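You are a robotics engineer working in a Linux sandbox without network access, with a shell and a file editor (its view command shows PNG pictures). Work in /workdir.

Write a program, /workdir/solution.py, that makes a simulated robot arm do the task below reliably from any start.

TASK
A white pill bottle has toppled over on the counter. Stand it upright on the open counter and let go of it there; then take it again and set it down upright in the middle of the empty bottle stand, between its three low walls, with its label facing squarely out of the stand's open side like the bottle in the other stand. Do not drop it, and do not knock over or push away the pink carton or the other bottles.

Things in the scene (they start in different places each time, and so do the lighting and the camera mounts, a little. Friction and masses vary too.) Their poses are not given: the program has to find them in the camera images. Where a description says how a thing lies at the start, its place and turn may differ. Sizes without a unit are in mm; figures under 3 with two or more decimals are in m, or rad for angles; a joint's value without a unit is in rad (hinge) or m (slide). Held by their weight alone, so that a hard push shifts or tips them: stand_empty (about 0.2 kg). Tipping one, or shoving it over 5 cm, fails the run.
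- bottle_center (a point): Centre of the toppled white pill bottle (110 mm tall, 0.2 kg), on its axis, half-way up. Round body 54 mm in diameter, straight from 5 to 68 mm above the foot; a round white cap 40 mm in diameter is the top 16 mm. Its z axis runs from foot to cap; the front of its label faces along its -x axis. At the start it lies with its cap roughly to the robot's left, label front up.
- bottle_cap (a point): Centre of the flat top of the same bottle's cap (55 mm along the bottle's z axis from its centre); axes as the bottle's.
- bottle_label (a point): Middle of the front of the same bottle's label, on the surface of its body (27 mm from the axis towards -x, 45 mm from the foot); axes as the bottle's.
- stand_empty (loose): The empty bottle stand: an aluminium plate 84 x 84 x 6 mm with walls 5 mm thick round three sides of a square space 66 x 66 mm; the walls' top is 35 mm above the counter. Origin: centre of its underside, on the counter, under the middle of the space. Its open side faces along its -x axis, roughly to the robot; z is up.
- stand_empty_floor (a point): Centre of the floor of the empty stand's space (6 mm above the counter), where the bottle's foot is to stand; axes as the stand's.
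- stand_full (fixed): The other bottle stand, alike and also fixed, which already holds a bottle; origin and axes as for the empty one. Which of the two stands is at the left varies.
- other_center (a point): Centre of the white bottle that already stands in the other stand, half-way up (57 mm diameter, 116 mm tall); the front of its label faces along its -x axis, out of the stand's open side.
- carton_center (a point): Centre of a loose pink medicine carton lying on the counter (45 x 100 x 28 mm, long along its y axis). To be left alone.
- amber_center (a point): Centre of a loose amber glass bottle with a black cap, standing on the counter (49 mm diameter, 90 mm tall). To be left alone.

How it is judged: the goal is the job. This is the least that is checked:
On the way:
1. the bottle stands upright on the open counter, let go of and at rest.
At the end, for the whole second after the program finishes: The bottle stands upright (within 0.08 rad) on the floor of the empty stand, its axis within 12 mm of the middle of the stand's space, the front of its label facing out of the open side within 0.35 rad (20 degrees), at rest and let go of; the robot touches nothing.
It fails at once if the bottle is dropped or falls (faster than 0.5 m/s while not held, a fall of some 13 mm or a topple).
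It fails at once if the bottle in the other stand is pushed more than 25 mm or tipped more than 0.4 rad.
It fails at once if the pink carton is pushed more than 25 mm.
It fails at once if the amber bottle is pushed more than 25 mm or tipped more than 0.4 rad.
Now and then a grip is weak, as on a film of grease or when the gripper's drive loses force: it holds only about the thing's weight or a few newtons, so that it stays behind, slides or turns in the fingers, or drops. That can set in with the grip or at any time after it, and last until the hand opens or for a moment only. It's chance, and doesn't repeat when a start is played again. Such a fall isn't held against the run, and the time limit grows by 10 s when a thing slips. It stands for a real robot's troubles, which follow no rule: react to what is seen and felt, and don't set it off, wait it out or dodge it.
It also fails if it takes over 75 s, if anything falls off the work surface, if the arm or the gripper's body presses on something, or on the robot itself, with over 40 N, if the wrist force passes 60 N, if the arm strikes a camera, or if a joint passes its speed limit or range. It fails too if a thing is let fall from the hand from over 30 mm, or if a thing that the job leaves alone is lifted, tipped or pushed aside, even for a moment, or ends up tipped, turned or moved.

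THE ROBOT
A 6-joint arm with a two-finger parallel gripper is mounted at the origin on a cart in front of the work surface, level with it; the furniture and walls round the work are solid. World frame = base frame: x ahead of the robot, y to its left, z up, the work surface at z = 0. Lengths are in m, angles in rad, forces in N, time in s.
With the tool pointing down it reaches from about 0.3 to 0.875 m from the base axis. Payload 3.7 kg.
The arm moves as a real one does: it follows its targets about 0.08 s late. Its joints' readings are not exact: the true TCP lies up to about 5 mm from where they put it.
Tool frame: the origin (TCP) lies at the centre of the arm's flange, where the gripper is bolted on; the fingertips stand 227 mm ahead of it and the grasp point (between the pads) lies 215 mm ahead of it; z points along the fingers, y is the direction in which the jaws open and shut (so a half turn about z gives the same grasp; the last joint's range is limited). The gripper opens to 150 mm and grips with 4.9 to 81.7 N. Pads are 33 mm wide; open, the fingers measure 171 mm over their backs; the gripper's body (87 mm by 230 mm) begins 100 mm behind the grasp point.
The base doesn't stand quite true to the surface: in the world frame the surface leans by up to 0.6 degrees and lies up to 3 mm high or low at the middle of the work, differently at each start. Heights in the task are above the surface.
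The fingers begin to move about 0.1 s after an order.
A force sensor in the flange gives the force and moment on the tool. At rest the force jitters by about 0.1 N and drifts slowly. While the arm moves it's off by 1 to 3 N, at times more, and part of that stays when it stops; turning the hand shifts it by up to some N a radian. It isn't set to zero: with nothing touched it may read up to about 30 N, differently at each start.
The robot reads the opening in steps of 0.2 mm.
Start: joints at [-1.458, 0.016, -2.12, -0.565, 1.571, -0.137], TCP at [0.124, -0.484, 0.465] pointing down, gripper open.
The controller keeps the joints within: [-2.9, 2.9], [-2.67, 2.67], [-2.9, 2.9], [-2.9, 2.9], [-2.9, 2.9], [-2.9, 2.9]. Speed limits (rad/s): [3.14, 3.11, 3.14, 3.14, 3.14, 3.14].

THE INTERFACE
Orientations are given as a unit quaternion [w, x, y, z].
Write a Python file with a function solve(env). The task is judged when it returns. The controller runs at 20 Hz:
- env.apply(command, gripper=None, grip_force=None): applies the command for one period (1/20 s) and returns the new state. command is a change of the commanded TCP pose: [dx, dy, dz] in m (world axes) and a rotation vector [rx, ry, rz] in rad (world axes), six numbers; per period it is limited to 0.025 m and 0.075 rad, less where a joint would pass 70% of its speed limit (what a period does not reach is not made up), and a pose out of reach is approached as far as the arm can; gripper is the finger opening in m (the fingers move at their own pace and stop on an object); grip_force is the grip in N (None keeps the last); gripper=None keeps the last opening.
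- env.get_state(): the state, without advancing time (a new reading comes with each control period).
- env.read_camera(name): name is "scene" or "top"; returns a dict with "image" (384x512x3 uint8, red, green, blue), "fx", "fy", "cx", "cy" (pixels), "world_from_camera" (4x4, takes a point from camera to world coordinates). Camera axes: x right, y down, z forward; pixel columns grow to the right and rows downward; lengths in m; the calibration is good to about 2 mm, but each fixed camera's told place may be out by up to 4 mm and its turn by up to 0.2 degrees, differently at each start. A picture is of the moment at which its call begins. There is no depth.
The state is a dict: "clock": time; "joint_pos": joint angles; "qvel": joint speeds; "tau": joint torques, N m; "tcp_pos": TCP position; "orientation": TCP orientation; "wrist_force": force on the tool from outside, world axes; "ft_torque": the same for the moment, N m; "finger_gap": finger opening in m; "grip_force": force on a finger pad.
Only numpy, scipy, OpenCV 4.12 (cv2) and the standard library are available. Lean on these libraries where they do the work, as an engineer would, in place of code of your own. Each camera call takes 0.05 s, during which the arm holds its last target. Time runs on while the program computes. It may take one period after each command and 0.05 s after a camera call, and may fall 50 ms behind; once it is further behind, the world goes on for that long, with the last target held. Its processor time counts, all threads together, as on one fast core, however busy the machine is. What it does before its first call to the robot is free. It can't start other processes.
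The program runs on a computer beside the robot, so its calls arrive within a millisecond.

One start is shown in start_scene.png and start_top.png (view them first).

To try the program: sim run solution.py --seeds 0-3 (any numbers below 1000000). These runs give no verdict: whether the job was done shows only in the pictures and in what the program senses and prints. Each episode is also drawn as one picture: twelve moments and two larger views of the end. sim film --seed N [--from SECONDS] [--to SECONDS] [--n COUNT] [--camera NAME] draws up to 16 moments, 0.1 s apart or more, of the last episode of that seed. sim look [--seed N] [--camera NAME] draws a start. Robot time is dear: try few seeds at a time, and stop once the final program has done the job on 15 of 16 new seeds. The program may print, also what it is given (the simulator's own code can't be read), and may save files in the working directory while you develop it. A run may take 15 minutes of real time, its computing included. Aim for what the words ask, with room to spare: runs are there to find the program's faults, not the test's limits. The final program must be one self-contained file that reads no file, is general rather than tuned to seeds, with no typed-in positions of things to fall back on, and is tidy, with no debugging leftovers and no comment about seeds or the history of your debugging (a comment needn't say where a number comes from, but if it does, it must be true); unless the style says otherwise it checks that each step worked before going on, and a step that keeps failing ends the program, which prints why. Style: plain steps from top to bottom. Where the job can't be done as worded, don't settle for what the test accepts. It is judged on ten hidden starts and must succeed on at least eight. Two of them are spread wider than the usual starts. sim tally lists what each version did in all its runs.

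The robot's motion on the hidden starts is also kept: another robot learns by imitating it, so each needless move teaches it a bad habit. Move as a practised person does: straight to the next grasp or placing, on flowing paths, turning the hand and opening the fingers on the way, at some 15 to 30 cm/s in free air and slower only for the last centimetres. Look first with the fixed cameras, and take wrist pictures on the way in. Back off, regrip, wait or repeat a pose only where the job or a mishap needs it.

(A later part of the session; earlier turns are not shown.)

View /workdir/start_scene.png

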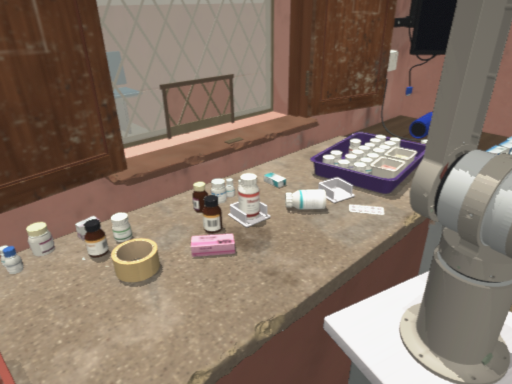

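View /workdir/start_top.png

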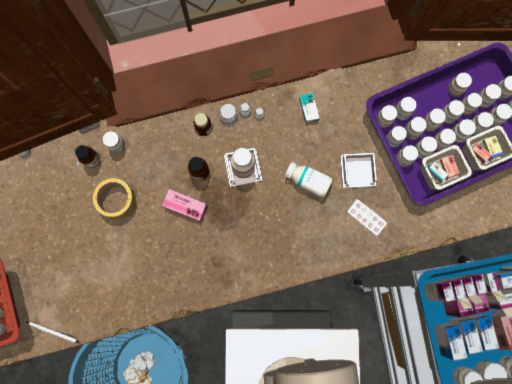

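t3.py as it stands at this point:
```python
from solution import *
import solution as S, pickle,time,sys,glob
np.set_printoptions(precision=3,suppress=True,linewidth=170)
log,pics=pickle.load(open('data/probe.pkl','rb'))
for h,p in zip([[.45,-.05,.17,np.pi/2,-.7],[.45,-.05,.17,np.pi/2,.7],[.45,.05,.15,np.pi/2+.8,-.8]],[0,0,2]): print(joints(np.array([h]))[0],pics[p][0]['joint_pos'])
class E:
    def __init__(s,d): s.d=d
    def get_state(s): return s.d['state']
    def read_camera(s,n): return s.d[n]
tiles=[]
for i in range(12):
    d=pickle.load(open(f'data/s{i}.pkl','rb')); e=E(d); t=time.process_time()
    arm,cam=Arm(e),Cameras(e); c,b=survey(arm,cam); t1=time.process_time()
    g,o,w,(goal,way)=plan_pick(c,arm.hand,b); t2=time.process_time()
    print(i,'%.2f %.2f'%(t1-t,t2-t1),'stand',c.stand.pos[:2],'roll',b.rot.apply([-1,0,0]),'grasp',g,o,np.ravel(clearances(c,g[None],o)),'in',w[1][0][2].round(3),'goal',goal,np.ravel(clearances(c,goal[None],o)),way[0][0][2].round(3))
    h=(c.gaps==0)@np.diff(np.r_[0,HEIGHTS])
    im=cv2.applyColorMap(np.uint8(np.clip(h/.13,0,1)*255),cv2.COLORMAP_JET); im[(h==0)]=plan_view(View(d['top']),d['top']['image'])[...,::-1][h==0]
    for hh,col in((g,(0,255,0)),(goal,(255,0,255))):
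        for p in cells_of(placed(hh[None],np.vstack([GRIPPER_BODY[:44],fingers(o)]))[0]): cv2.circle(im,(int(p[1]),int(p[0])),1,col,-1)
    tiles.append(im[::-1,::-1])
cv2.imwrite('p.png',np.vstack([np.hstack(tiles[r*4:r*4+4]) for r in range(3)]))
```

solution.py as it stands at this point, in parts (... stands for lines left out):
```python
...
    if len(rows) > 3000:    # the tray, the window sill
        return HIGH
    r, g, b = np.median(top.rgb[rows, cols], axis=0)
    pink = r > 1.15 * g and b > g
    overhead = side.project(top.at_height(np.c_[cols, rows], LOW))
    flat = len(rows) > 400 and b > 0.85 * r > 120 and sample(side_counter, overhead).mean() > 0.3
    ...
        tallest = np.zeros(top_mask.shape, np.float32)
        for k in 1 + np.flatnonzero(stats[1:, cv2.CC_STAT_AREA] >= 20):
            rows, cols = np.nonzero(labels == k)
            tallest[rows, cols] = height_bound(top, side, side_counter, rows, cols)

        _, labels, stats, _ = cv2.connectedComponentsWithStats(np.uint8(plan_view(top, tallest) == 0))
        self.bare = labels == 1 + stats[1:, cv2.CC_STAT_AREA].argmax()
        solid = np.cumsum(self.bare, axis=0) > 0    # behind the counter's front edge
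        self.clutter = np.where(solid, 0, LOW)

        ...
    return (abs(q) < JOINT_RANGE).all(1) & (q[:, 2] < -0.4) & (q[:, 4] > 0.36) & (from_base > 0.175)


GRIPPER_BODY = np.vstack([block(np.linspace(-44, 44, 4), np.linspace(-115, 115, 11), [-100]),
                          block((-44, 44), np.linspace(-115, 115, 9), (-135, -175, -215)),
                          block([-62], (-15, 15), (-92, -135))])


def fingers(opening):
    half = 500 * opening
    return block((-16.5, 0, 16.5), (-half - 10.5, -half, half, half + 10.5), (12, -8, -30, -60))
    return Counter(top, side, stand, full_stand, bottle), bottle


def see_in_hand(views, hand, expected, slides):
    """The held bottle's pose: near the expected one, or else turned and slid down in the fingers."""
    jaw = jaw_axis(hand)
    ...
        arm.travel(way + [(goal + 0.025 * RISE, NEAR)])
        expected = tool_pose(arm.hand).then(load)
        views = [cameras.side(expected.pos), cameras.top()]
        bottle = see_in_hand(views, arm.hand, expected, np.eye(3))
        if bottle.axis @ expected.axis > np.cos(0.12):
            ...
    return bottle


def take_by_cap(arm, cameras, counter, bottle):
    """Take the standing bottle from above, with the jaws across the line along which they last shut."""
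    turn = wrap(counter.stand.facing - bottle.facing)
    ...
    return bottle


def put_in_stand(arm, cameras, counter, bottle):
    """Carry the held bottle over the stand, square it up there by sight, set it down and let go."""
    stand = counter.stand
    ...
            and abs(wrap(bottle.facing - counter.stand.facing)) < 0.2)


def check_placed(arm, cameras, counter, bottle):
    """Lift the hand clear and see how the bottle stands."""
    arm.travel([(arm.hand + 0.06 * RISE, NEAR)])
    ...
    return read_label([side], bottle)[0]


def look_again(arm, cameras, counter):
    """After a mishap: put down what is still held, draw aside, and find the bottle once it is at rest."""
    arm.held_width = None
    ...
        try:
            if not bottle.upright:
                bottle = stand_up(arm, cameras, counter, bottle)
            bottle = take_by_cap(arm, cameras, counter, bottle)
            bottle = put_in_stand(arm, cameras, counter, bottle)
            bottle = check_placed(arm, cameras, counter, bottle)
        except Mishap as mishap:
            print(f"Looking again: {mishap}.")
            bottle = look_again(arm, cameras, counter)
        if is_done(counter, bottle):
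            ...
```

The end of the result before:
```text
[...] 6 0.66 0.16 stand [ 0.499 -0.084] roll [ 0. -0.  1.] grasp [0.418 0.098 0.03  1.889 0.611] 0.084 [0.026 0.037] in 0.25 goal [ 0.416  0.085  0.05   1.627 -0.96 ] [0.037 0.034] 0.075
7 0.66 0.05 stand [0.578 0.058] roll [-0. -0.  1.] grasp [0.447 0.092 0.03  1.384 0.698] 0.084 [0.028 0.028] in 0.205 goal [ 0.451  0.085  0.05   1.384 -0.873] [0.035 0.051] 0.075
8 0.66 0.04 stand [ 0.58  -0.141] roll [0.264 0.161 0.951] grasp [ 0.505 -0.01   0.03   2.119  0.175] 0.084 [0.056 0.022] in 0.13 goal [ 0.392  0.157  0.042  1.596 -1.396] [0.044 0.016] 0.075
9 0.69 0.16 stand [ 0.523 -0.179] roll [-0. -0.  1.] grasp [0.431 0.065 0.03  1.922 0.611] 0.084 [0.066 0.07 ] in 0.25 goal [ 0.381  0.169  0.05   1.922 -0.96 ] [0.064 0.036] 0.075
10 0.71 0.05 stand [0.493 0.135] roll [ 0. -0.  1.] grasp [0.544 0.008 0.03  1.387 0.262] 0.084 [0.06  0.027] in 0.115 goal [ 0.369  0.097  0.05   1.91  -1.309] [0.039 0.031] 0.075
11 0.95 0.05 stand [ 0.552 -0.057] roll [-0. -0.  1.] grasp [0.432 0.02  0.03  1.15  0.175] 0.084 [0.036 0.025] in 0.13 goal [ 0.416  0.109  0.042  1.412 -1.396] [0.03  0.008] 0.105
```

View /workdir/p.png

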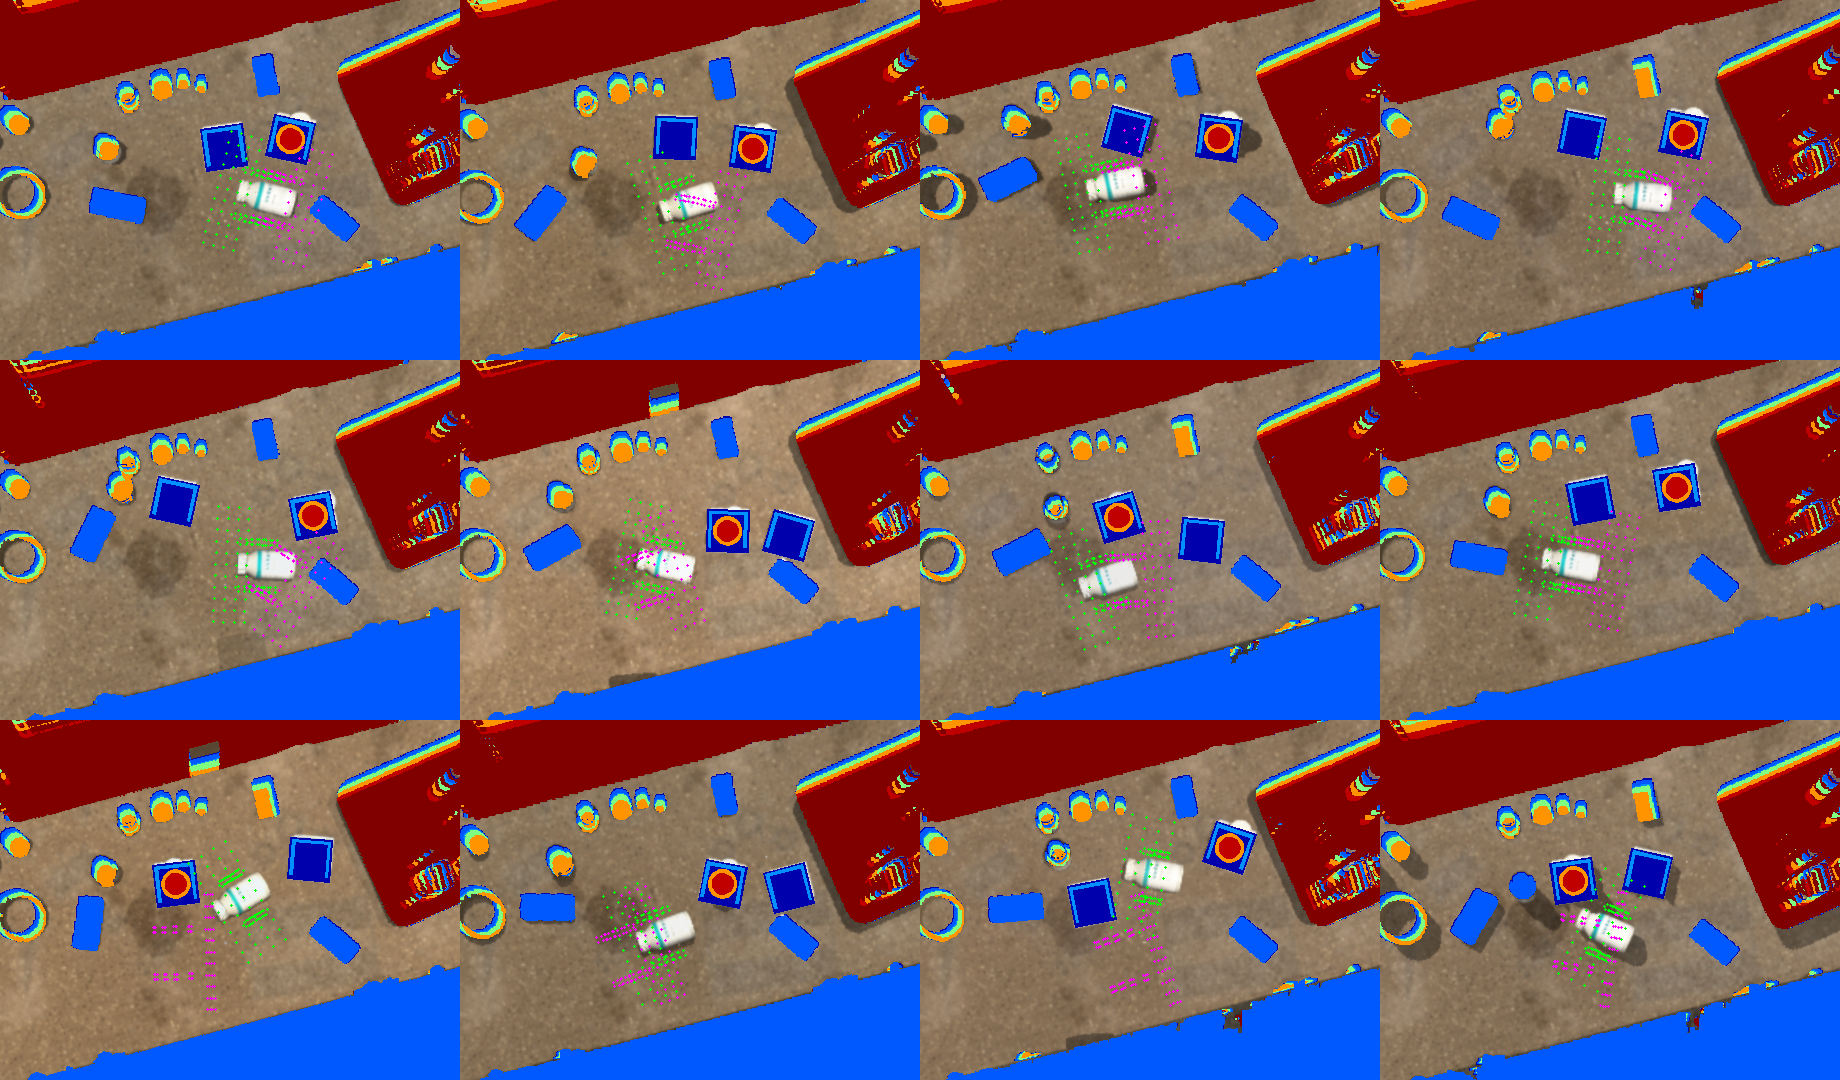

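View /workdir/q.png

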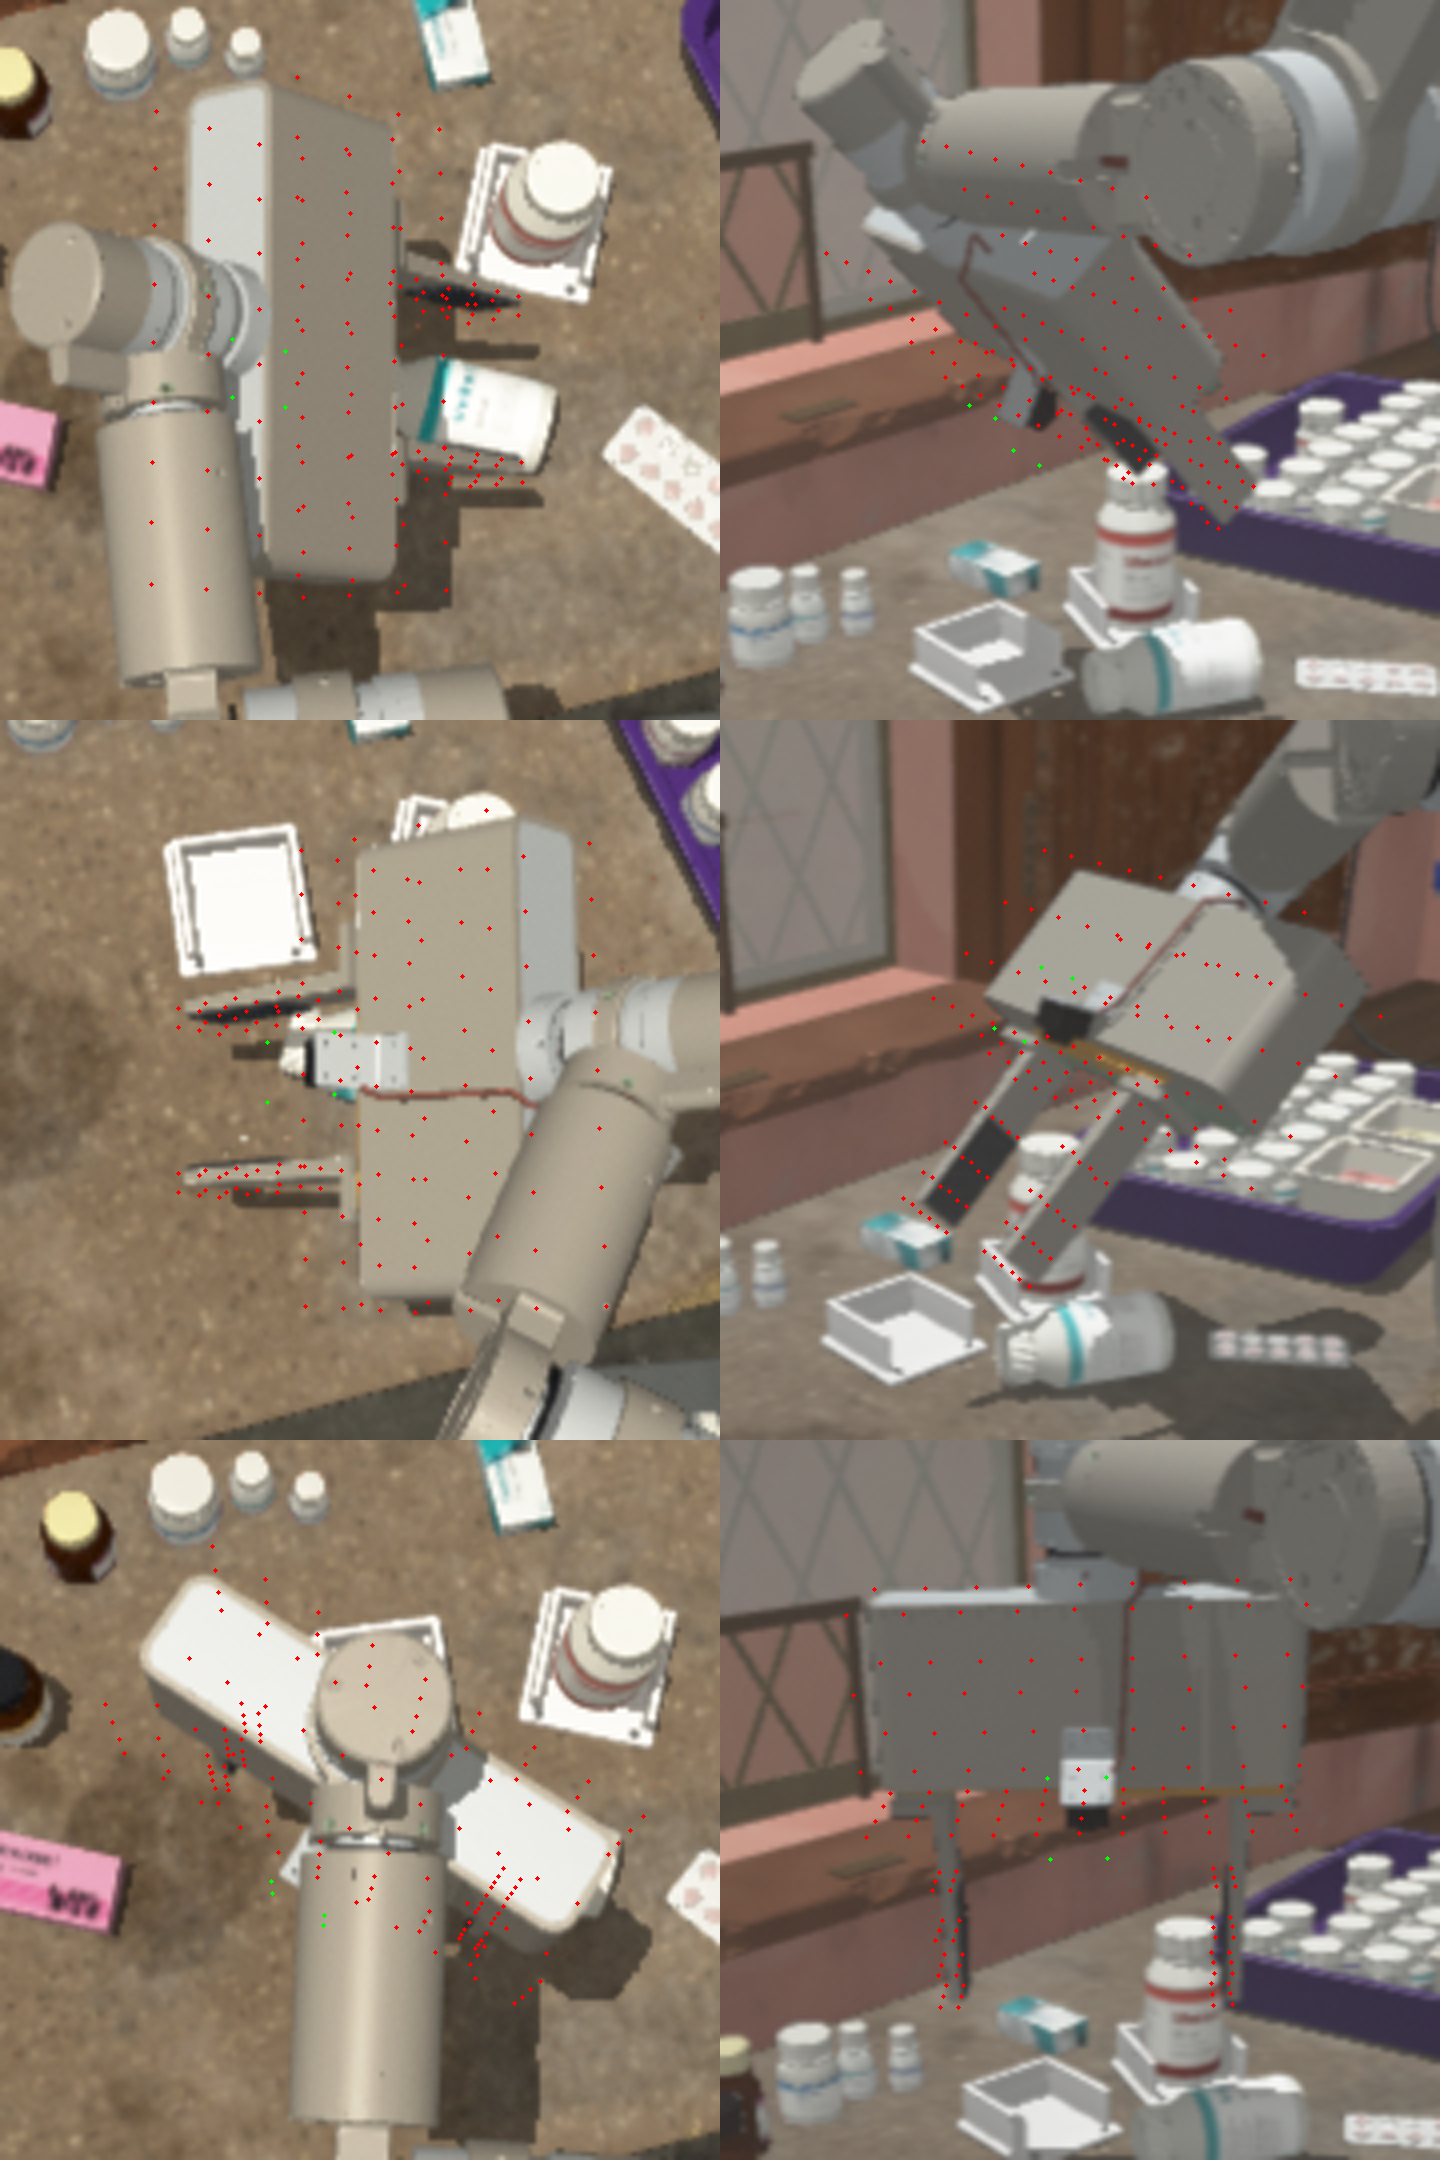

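```bash
cd /workdir; python3 - <<'E'
s=open('solution.py').read()
a=s.index("GRIPPER_BODY = ");b=s.index("def fingers")
s=s[:a]+'''# A box, and a bulge that covers the fitting on the middle of its -x face.
GRIPPER_BODY = np.vstack([block((-34, -11, 11, 34), np.linspace(-115, 115, 11), [-108]),
                          block((-34, 34), np.linspace(-115, 115, 9), (-140, -175, -215)),
                          block([-46], (-55, 55), (-104, -140)), block([-57], (-14, 14), (-100, -140))])


'''+s[b:]
s=s.replace("pink = r > 1.15 * g and b > g","pink = r > 1.15 * g and b > g > 70")
s=s.replace('''            tallest[rows, cols] = height_bound(top, side, side_counter, rows, cols)
''','''            height = tallest[rows, cols] = height_bound(top, side, side_counter, rows, cols)
            if height == BOTTLE_HIGH:    # glints on dark glass can pass for counter
                cv2.fillConvexPoly(tallest, cv2.convexHull(np.int32(np.c_[cols, rows])), height)
''')
s=s.replace("solid = np.cumsum(self.bare, axis=0) > 0    # behind the counter's front edge","solid = np.cumsum(self.bare, axis=0) > 10    # behind the counter's chipped front edge")
open('solution.py','w').write(s)
E
OMP_NUM_THREADS=1 OPENBLAS_NUM_THREADS=1 python3 t3.py | tail -12
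cat > wrap_tail.py <<'E'

# ---- development wrapper
import pickle as _pk, time as _t, os as _os
_solve=solve
np.set_printoptions(precision=4,suppress=True,linewidth=170)
class _Env:
    def __init__(s,e): s.e=e; s.log=[]; s.pics=[]; s.hook=None
    def get_state(s): return s.e.get_state()
    def apply(s,c,gripper=None,grip_force=None):
        if s.hook: gripper,grip_force=s.hook(s,gripper,grip_force)
        st=s.e.apply(c,gripper=gripper,grip_force=grip_force); s.log.append((st,np.array(c),gripper)); return st
    def read_camera(s,n):
        r=s.e.read_camera(n); s.pics.append((s.e.get_state(),n,r)); return r
_E=None
def _now(): return '%5.2f'%_E.get_state()['clock']
def _d(b): return 'pos %s axis %s facing %.3f'%(b.pos,b.axis,b.facing) if isinstance(b,Pose) else str(b)
def _trace(name):
    f=globals()[name]
    def g(*a,**k):
        _E.stage=name
        r=f(*a,**k); print(_now(),name,_d(r) if name!='survey' else _d(r[1])+' STAND '+_d(r[0].stand)); return r
    globals()[name]=g
for _n in ('survey','stand_up','take_by_cap','put_in_stand','check_placed','look_again','see_in_hand'): _trace(_n)
_lo=Arm.learn_offset
def _learn(s,b): _lo(s,b); print('      offset',s.offset[:3]*1000)
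Arm.learn_offset=_learn
_lw=Arm.lower
def _lower(s,*a): r=_lw(s,*a); print(_now(),'lower short by %.1f mm'%(r*1000),'hand',s.hand); return r
Arm.lower=_lower
_gr=Arm.grip
def _grip(s,w):
    try: _gr(s,w)
    finally: print(_now(),'grip gap %.4f force %.1f'%(s.state['finger_gap'],s.state['grip_force']),'hand',s.hand); _E.grips=getattr(_E,'grips',[])+[s.state['clock']]
Arm.grip=_grip
_rl=read_label
def read_label(v,b):
    r=_rl(v,b); print('      label turned %.3f seen %s'%((r[0].rot*b.rot.inv()).as_rotvec()@b.axis,r[1])); return r
_dj=is_done
def is_done(c,b):
    print('      vs stand: d',(b.pos-c.stand.pos)*1000,'yaw %.3f'%wrap(b.facing-c.stand.facing)); return _dj(c,b)
def solve(env):
    global _E
    _E=_Env(env); _E.hook=globals().get('_HOOK')
    try: _solve(_E)
    finally:
        print('end',_now()); fn='/workdir/logs/%d_%d.pkl'%(_t.time(),_os.getpid()); print(fn)
        _pk.dump((_E.log,_E.pics),open(fn,'wb'))
E
mkdir -p logs; cat solution.py wrap_tail.py > dev.py; sim run dev.py --seeds 0
```

```text
0 0.79 0.05 stand [0.564 0.031] roll [-0. -0.  1.] grasp [ 0.46  -0.054  0.03   1.319  0.785] 0.084 [0.029 0.038] in 0.19 goal [ 0.463 -0.059  0.05   1.319 -0.785] [0.036 0.033] 0.075
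1 0.67 0.16 stand [0.583 0.047] roll [0.033 0.011 0.999] grasp [0.451 0.019 0.03  1.887 0.611] 0.084 [0.041 0.058] in 0.235 goal [ 0.415  0.037  0.05   1.363 -0.96 ] [0.078 0.028] 0.075
2 0.67 0.07 stand [0.596 0.065] roll [ 0. -0.  1.] grasp [0.486 0.084 0.03  1.777 0.785] 0.084 [0.024 0.043] in 0.25 goal [ 0.477  0.085  0.05   1.777 -0.785] [0.038 0.059] 0.075
3 0.71 0.06 stand [0.589 0.075] roll [-0.104  0.011  0.995] grasp [ 0.462 -0.048  0.03   1.469  0.785] 0.084 [0.048 0.042] in 0.205 goal [ 0.463 -0.047  0.05   1.207 -0.785] [0.053 0.031] 0.075
4 0.68 0.06 stand [0.576 0.13 ] roll [-0. -0.  1.] grasp [ 0.446 -0.055  0.03   1.527  0.785] 0.084 [0.041 0.06 ] in 0.235 goal [ 0.45  -0.059  0.05   1.004 -0.785] [0.027 0.029] 0.075
5 0.67 0.06 stand [ 0.507 -0.178] roll [ 0.034 -0.007  0.999] grasp [0.445 0.063 0.03  1.354 0.785] 0.084 [0.05 0.06] in 0.22 goal [ 0.417  0.097  0.05   1.878 -0.785] [0.091 0.029] 0.075
6 0.67 0.16 stand [ 0.499 -0.084] roll [ 0. -0.  1.] grasp [0.418 0.098 0.03  1.889 0.611] 0.084 [0.026 0.04 ] in 0.25 goal [ 0.416  0.097  0.05   1.627 -0.96 ] [0.035 0.032] 0.075
7 0.66 0.05 stand [0.578 0.058] roll [-0. -0.  1.] grasp [0.447 0.092 0.03  1.384 0.698] 0.084 [0.028 0.031] in 0.205 goal [ 0.451  0.085  0.05   1.384 -0.873] [0.035 0.052] 0.075
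8 0.65 0.04 stand [ 0.58  -0.141] roll [0.264 0.161 0.951] grasp [ 0.505 -0.01   0.03   2.119  0.175] 0.084 [0.056 0.032] in 0.1 goal [ 0.417  0.121  0.042  1.858 -1.396] [0.02  0.013] 0.075
9 0.68 0.18 stand [ 0.523 -0.179] roll [-0. -0.  1.] grasp [0.431 0.065 0.03  1.922 0.611] 0.084 [0.066 0.077] in 0.25 goal [ 0.391  0.013  0.05   1.398 -0.96 ] [0.059 0.032] 0.075
10 0.66 0.04 stand [0.493 0.135] roll [ 0. -0.  1.] grasp [0.544 0.008 0.03  1.387 0.349] 0.084 [0.058 0.03 ] in 0.1 goal [ 0.439 -0.011  0.05   1.387 -1.222] [0.071 0.017] 0.075
11 0.68 0.05 stand [ 0.552 -0.057] roll [-0. -0.  1.] grasp [0.432 0.02  0.03  1.15  0.175] 0.084 [0.036 0.024] in 0.1 goal [ 0.416  0.109  0.042  1.412 -1.396] [0.03 0.01] 0.105
seed 0: ran (21.67 s, 0.97 s of it while the program computed)
  peaks (forces smoothed over 0.04 s; joint_speed as a share of its limit): {'wrist_N': 10.59, 'joint_speed': 0.47}
  printed:
          label turned 0.000 seen True
     0.47 survey pos [ 0.4472 -0.1029  0.027 ] axis [0.2492 0.9684 0.    ] facing -1.893 STAND pos [0.5643 0.0308 0.    ] axis [0. 0. 1.] facing -3.004
     4.53 grip gap 0.0522 force 35.0 hand [ 0.4596 -0.0545  0.03    1.3189  0.7854]
     6.58 see_in_hand pos [ 0.4662 -0.0625  0.0253] axis [0.0028 0.0108 0.9999] facing -1.823
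     7.58 lower short by -0.8 mm hand [ 0.4635 -0.059   0.0492  1.3189 -0.7854]
          offset [4.9688 1.2036 0.    ]
     8.07 stand_up pos [ 0.4664 -0.0603  0.    ] axis [0. 0. 1.] facing -1.823
    10.32 grip gap 0.0396 force 35.0 hand [ 0.4664 -0.0603  0.104   2.8897  0.    ]
          offset [ 4.3897 -1.0466  0.    ]
    10.38 take_by_cap pos [ 0.4658 -0.0626  0.    ] axis [0. 0. 1.] facing -1.823
    12.12 see_in_hand pos [0.5647 0.0329 0.0573] axis [ 0.0029 -0.021   0.9998] facing -3.004
          label turned 0.035 seen True
    13.32 lower short by 3.6 mm hand [0.5642 0.0297 0.1113 1.6737 0.    ]
    13.72 put_in_stand pos [0.5648 0.0306 0.0096] axis [-0.  0.  1.] facing -3.004
    Looking again: the bottle is not standing in the stand.
    Stopped: the bottle was not found standing or lying at rest.
    end 20.37
    /workdir/logs/1799219610_1406.pkl
seed 0 drawn, picture: /workdir/pics/film_14_0.png
1 run
```

View /workdir/pics/film_14_0.png

```bash
cd /workdir; cat > show.py <<'E'
import pickle,cv2,numpy as np,sys,glob
f=sys.argv[1] if len(sys.argv)>1 else sorted(glob.glob('logs/*'))[-1]
log,pics=pickle.load(open(f,'rb')); T=[]
for s,n,r in pics[:int(sys.argv[2]) if len(sys.argv)>2 else 12]:
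    im=r['image'][120:250,200:370] if n=='top' else r['image'][120:250,195:365]
    im=cv2.resize(im,None,fx=3,fy=3,interpolation=cv2.INTER_CUBIC); cv2.putText(im,'%s %.2f'%(n,s['clock']),(5,18),0,.6,(255,255,0),2); T.append(im)
while len(T)%3: T.append(T[0]*0)
cv2.imwrite('p.png',np.vstack([np.hstack(T[i:i+3]) for i in range(0,len(T),3)])[...,::-1])
E
python3 show.py; python3 - <<'E'
import pickle,glob,numpy as np
from scipy.spatial.transform import Rotation as R
np.set_printoptions(precision=4,suppress=True,linewidth=170)
log,_=pickle.load(open(sorted(glob.glob('/workdir/logs/*'))[-1],'rb'))
for s,c,g in log:
    t=s['clock']
    if 3.7<t<4.9 or 6.9<t<8.1 or 12.7<t<13.9: print('%.2f'%t,s['tcp_pos']+R.from_quat(s['orientation'],scalar_first=True).apply([0,0,.215]),s['wrist_force'].round(1),round(s['finger_gap'],4),round(s['grip_force'],1))
E
```

View /workdir/p.png

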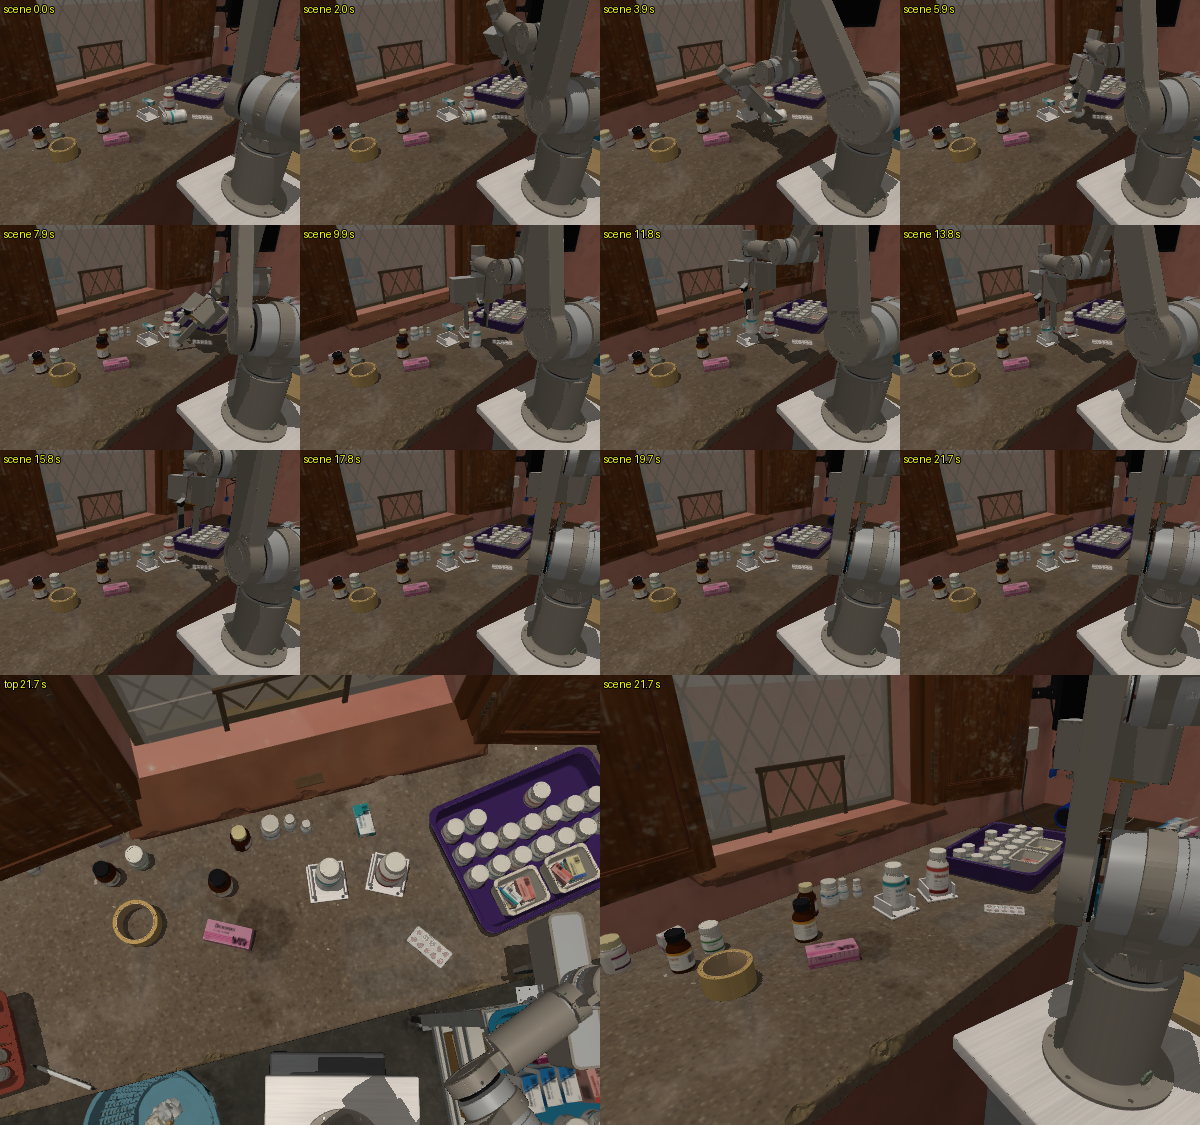

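```text
3.73 [ 0.4575 -0.0557  0.049 ] [  3.4   1.8 -10.5] 0.0841 0.0
3.77 [ 0.4575 -0.0557  0.0451] [ 3.9  1.4 -9.9] 0.0841 0.0
3.83 [ 0.4577 -0.0558  0.0419] [ 4.3  1.6 -9.8] 0.0841 0.0
3.88 [ 0.4578 -0.0559  0.0391] [ 4.   1.9 -9.8] 0.0841 0.0
3.92 [ 0.4579 -0.056   0.0365] [  3.4   2.3 -10. ] 0.0841 0.0
3.98 [ 0.4578 -0.0561  0.0342] [  3.8   1.9 -10. ] 0.0841 0.0
4.03 [ 0.4577 -0.0562  0.0324] [ 3.7  2.8 -9.9] 0.0841 0.0
4.08 [ 0.4576 -0.0563  0.0313] [ 3.7  2.5 -9.8] 0.0841 0.0
4.12 [ 0.4575 -0.0564  0.0307] [ 3.9  2.1 -9.9] 0.0841 0.0
4.17 [ 0.4576 -0.0564  0.0306] [ 3.9  2.4 -9.7] 0.0841 0.0
4.22 [ 0.4577 -0.0565  0.0307] [ 4.1  2.3 -9.7] 0.0841 0.0
4.28 [ 0.4577 -0.0565  0.0307] [ 4.2  2.4 -9.6] 0.0802 0.0
4.33 [ 0.4577 -0.0565  0.0307] [  4.1   2.4 -10. ] 0.0731 0.0
4.38 [ 0.4577 -0.0565  0.0307] [ 4.2  2.4 -9.8] 0.0648 0.0
4.42 [ 0.4577 -0.0565  0.0307] [ 3.8  3.  -9.9] 0.0561 0.2
4.47 [ 0.4577 -0.0565  0.0307] [  4.2   2.8 -10.2] 0.0522 35.0
4.53 [ 0.4577 -0.0565  0.0307] [  4.1   2.7 -10.1] 0.0522 35.0
4.58 [ 0.4577 -0.0565  0.0307] [  4.    2.5 -10.1] 0.0522 35.0
4.62 [ 0.4577 -0.0565  0.0307] [  3.9   2.4 -10.1] 0.0522 35.0
4.67 [ 0.4576 -0.0565  0.0308] [  4.3   2.6 -12. ] 0.0522 35.0
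4.72 [ 0.457  -0.0566  0.0315] [  4.3   2.4 -12.5] 0.0522 35.0
4.78 [ 0.4562 -0.0567  0.0336] [  3.8   1.4 -13. ] 0.0522 35.0
4.83 [ 0.4557 -0.0567  0.0375] [  3.8   1.9 -13.6] 0.0522 35.0
4.88 [ 0.4556 -0.0567  0.0431] [  3.6   1.7 -13.2] 0.0522 35.0
6.92 [ 0.4618 -0.0614  0.0695] [ 3.7  3.1 -4.9] 0.0522 35.0
6.97 [ 0.4615 -0.0613  0.0665] [ 3.8  2.8 -5.2] 0.0522 35.0
7.03 [ 0.4612 -0.061   0.0633] [ 4.1  1.9 -6.4] 0.0522 35.0
7.08 [ 0.461  -0.0608  0.0603] [ 3.9  2.7 -5.6] 0.0522 35.0
7.12 [ 0.4608 -0.0606  0.0577] [ 3.6  3.  -5.2] 0.0522 35.0
7.17 [ 0.4607 -0.0606  0.0557] [ 3.9  3.1 -5.7] 0.0522 35.0
7.22 [ 0.4608 -0.0606  0.0541] [ 4.3  3.  -6. ] 0.0522 35.0
7.28 [ 0.4609 -0.0607  0.0531] [ 4.6  2.8 -6.3] 0.0522 35.0
7.33 [ 0.4611 -0.0608  0.0522] [ 4.6  2.4 -6. ] 0.0522 35.0
7.38 [ 0.4612 -0.0609  0.0514] [ 4.6  2.5 -5.8] 0.0522 35.0
7.42 [ 0.4613 -0.061   0.0506] [ 4.   2.4 -6.1] 0.0522 35.0
7.47 [ 0.4613 -0.061   0.0497] [ 4.7  2.3 -6.1] 0.0522 35.0
7.53 [ 0.4616 -0.061   0.0489] [1.4 1.9 4.8] 0.0522 35.0
7.58 [ 0.4624 -0.0609  0.0488] [1.7 1.6 8.2] 0.0522 35.0
7.62 [ 0.4623 -0.0608  0.0489] [ 5.3  3.  -3. ] 0.0522 35.0
7.67 [ 0.4618 -0.0608  0.049 ] [ 4.8  3.  -3.7] 0.0522 35.0
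7.72 [ 0.4613 -0.0608  0.0489] [ 4.3  2.9 -4.3] 0.0561 0.0
7.78 [ 0.4612 -0.0608  0.049 ] [ 4.7  3.2 -4.3] 0.0632 0.0
7.83 [ 0.4612 -0.0607  0.049 ] [ 4.6  3.1 -4.4] 0.0715 0.0
7.88 [ 0.4612 -0.0608  0.049 ] [ 4.7  3.2 -4.5] 0.0791 0.0
7.92 [ 0.4612 -0.0608  0.049 ] [ 4.8  3.1 -4.2] 0.0823 0.0
12.72 [0.5591 0.0311 0.1379] [ 2.9  4.4 -8.6] 0.0396 35.0
12.78 [0.5591 0.0311 0.135 ] [ 3.3  4.9 -9.1] 0.0396 35.0
12.82 [0.5592 0.0311 0.1321] [ 3.4  4.2 -8.7] 0.0396 35.0
12.88 [0.5593 0.031  0.1291] [ 2.7  4.  -8.5] 0.0396 35.0
12.93 [0.5593 0.031  0.1262] [ 3.1  3.6 -8.9] 0.0396 35.0
12.97 [0.5593 0.031  0.1232] [ 3.6  3.6 -8.5] 0.0396 35.0
13.03 [0.5593 0.031  0.1203] [ 3.1  3.5 -8.8] 0.0396 35.0
13.07 [0.5592 0.0311 0.1176] [ 3.7  4.5 -8.7] 0.0396 35.0
13.12 [0.5591 0.0311 0.1151] [ 2.7  4.3 -8.4] 0.0396 35.0
13.18 [0.5591 0.031  0.113 ] [ 2.7  4.4 -8.8] 0.0396 35.0
13.22 [0.5591 0.0309 0.1114] [ 2.7  3.7 -9. ] 0.0396 35.0
13.28 [0.5599 0.0307 0.111 ] [-0.2  3.7  2.2] 0.0395 35.0
13.32 [0.5607 0.0306 0.111 ] [-0.2  3.6  5. ] 0.0395 35.0
13.38 [0.5605 0.0306 0.1111] [ 1.5  4.1 -3.1] 0.0396 35.0
13.43 [0.5602 0.0306 0.1112] [ 2.4  4.3 -7. ] 0.0396 35.0
13.47 [0.5599 0.0306 0.1111] [ 1.9  4.1 -7.1] 0.0434 0.1
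13.53 [0.5597 0.0305 0.111 ] [ 2.   4.3 -6.8] 0.0504 0.0
13.57 [0.5596 0.0305 0.111 ] [ 2.2  4.1 -7.1] 0.0588 0.0
13.62 [0.5595 0.0305 0.111 ] [ 2.1  4.  -7. ] 0.0674 0.0
13.68 [0.5596 0.0305 0.1111] [ 2.2  4.2 -7. ] 0.0752 0.0
13.72 [0.5597 0.0305 0.1112] [ 2.1  4.  -7.1] 0.0782 0.0
13.78 [0.5597 0.0305 0.1113] [ 2.5  4.2 -7.1] 0.0795 0.0
13.82 [0.5597 0.0305 0.1115] [ 2.5  4.2 -7.2] 0.0798 0.0
13.88 [0.5595 0.0305 0.1119] [ 2.3  4.6 -7.2] 0.08 0.0
```

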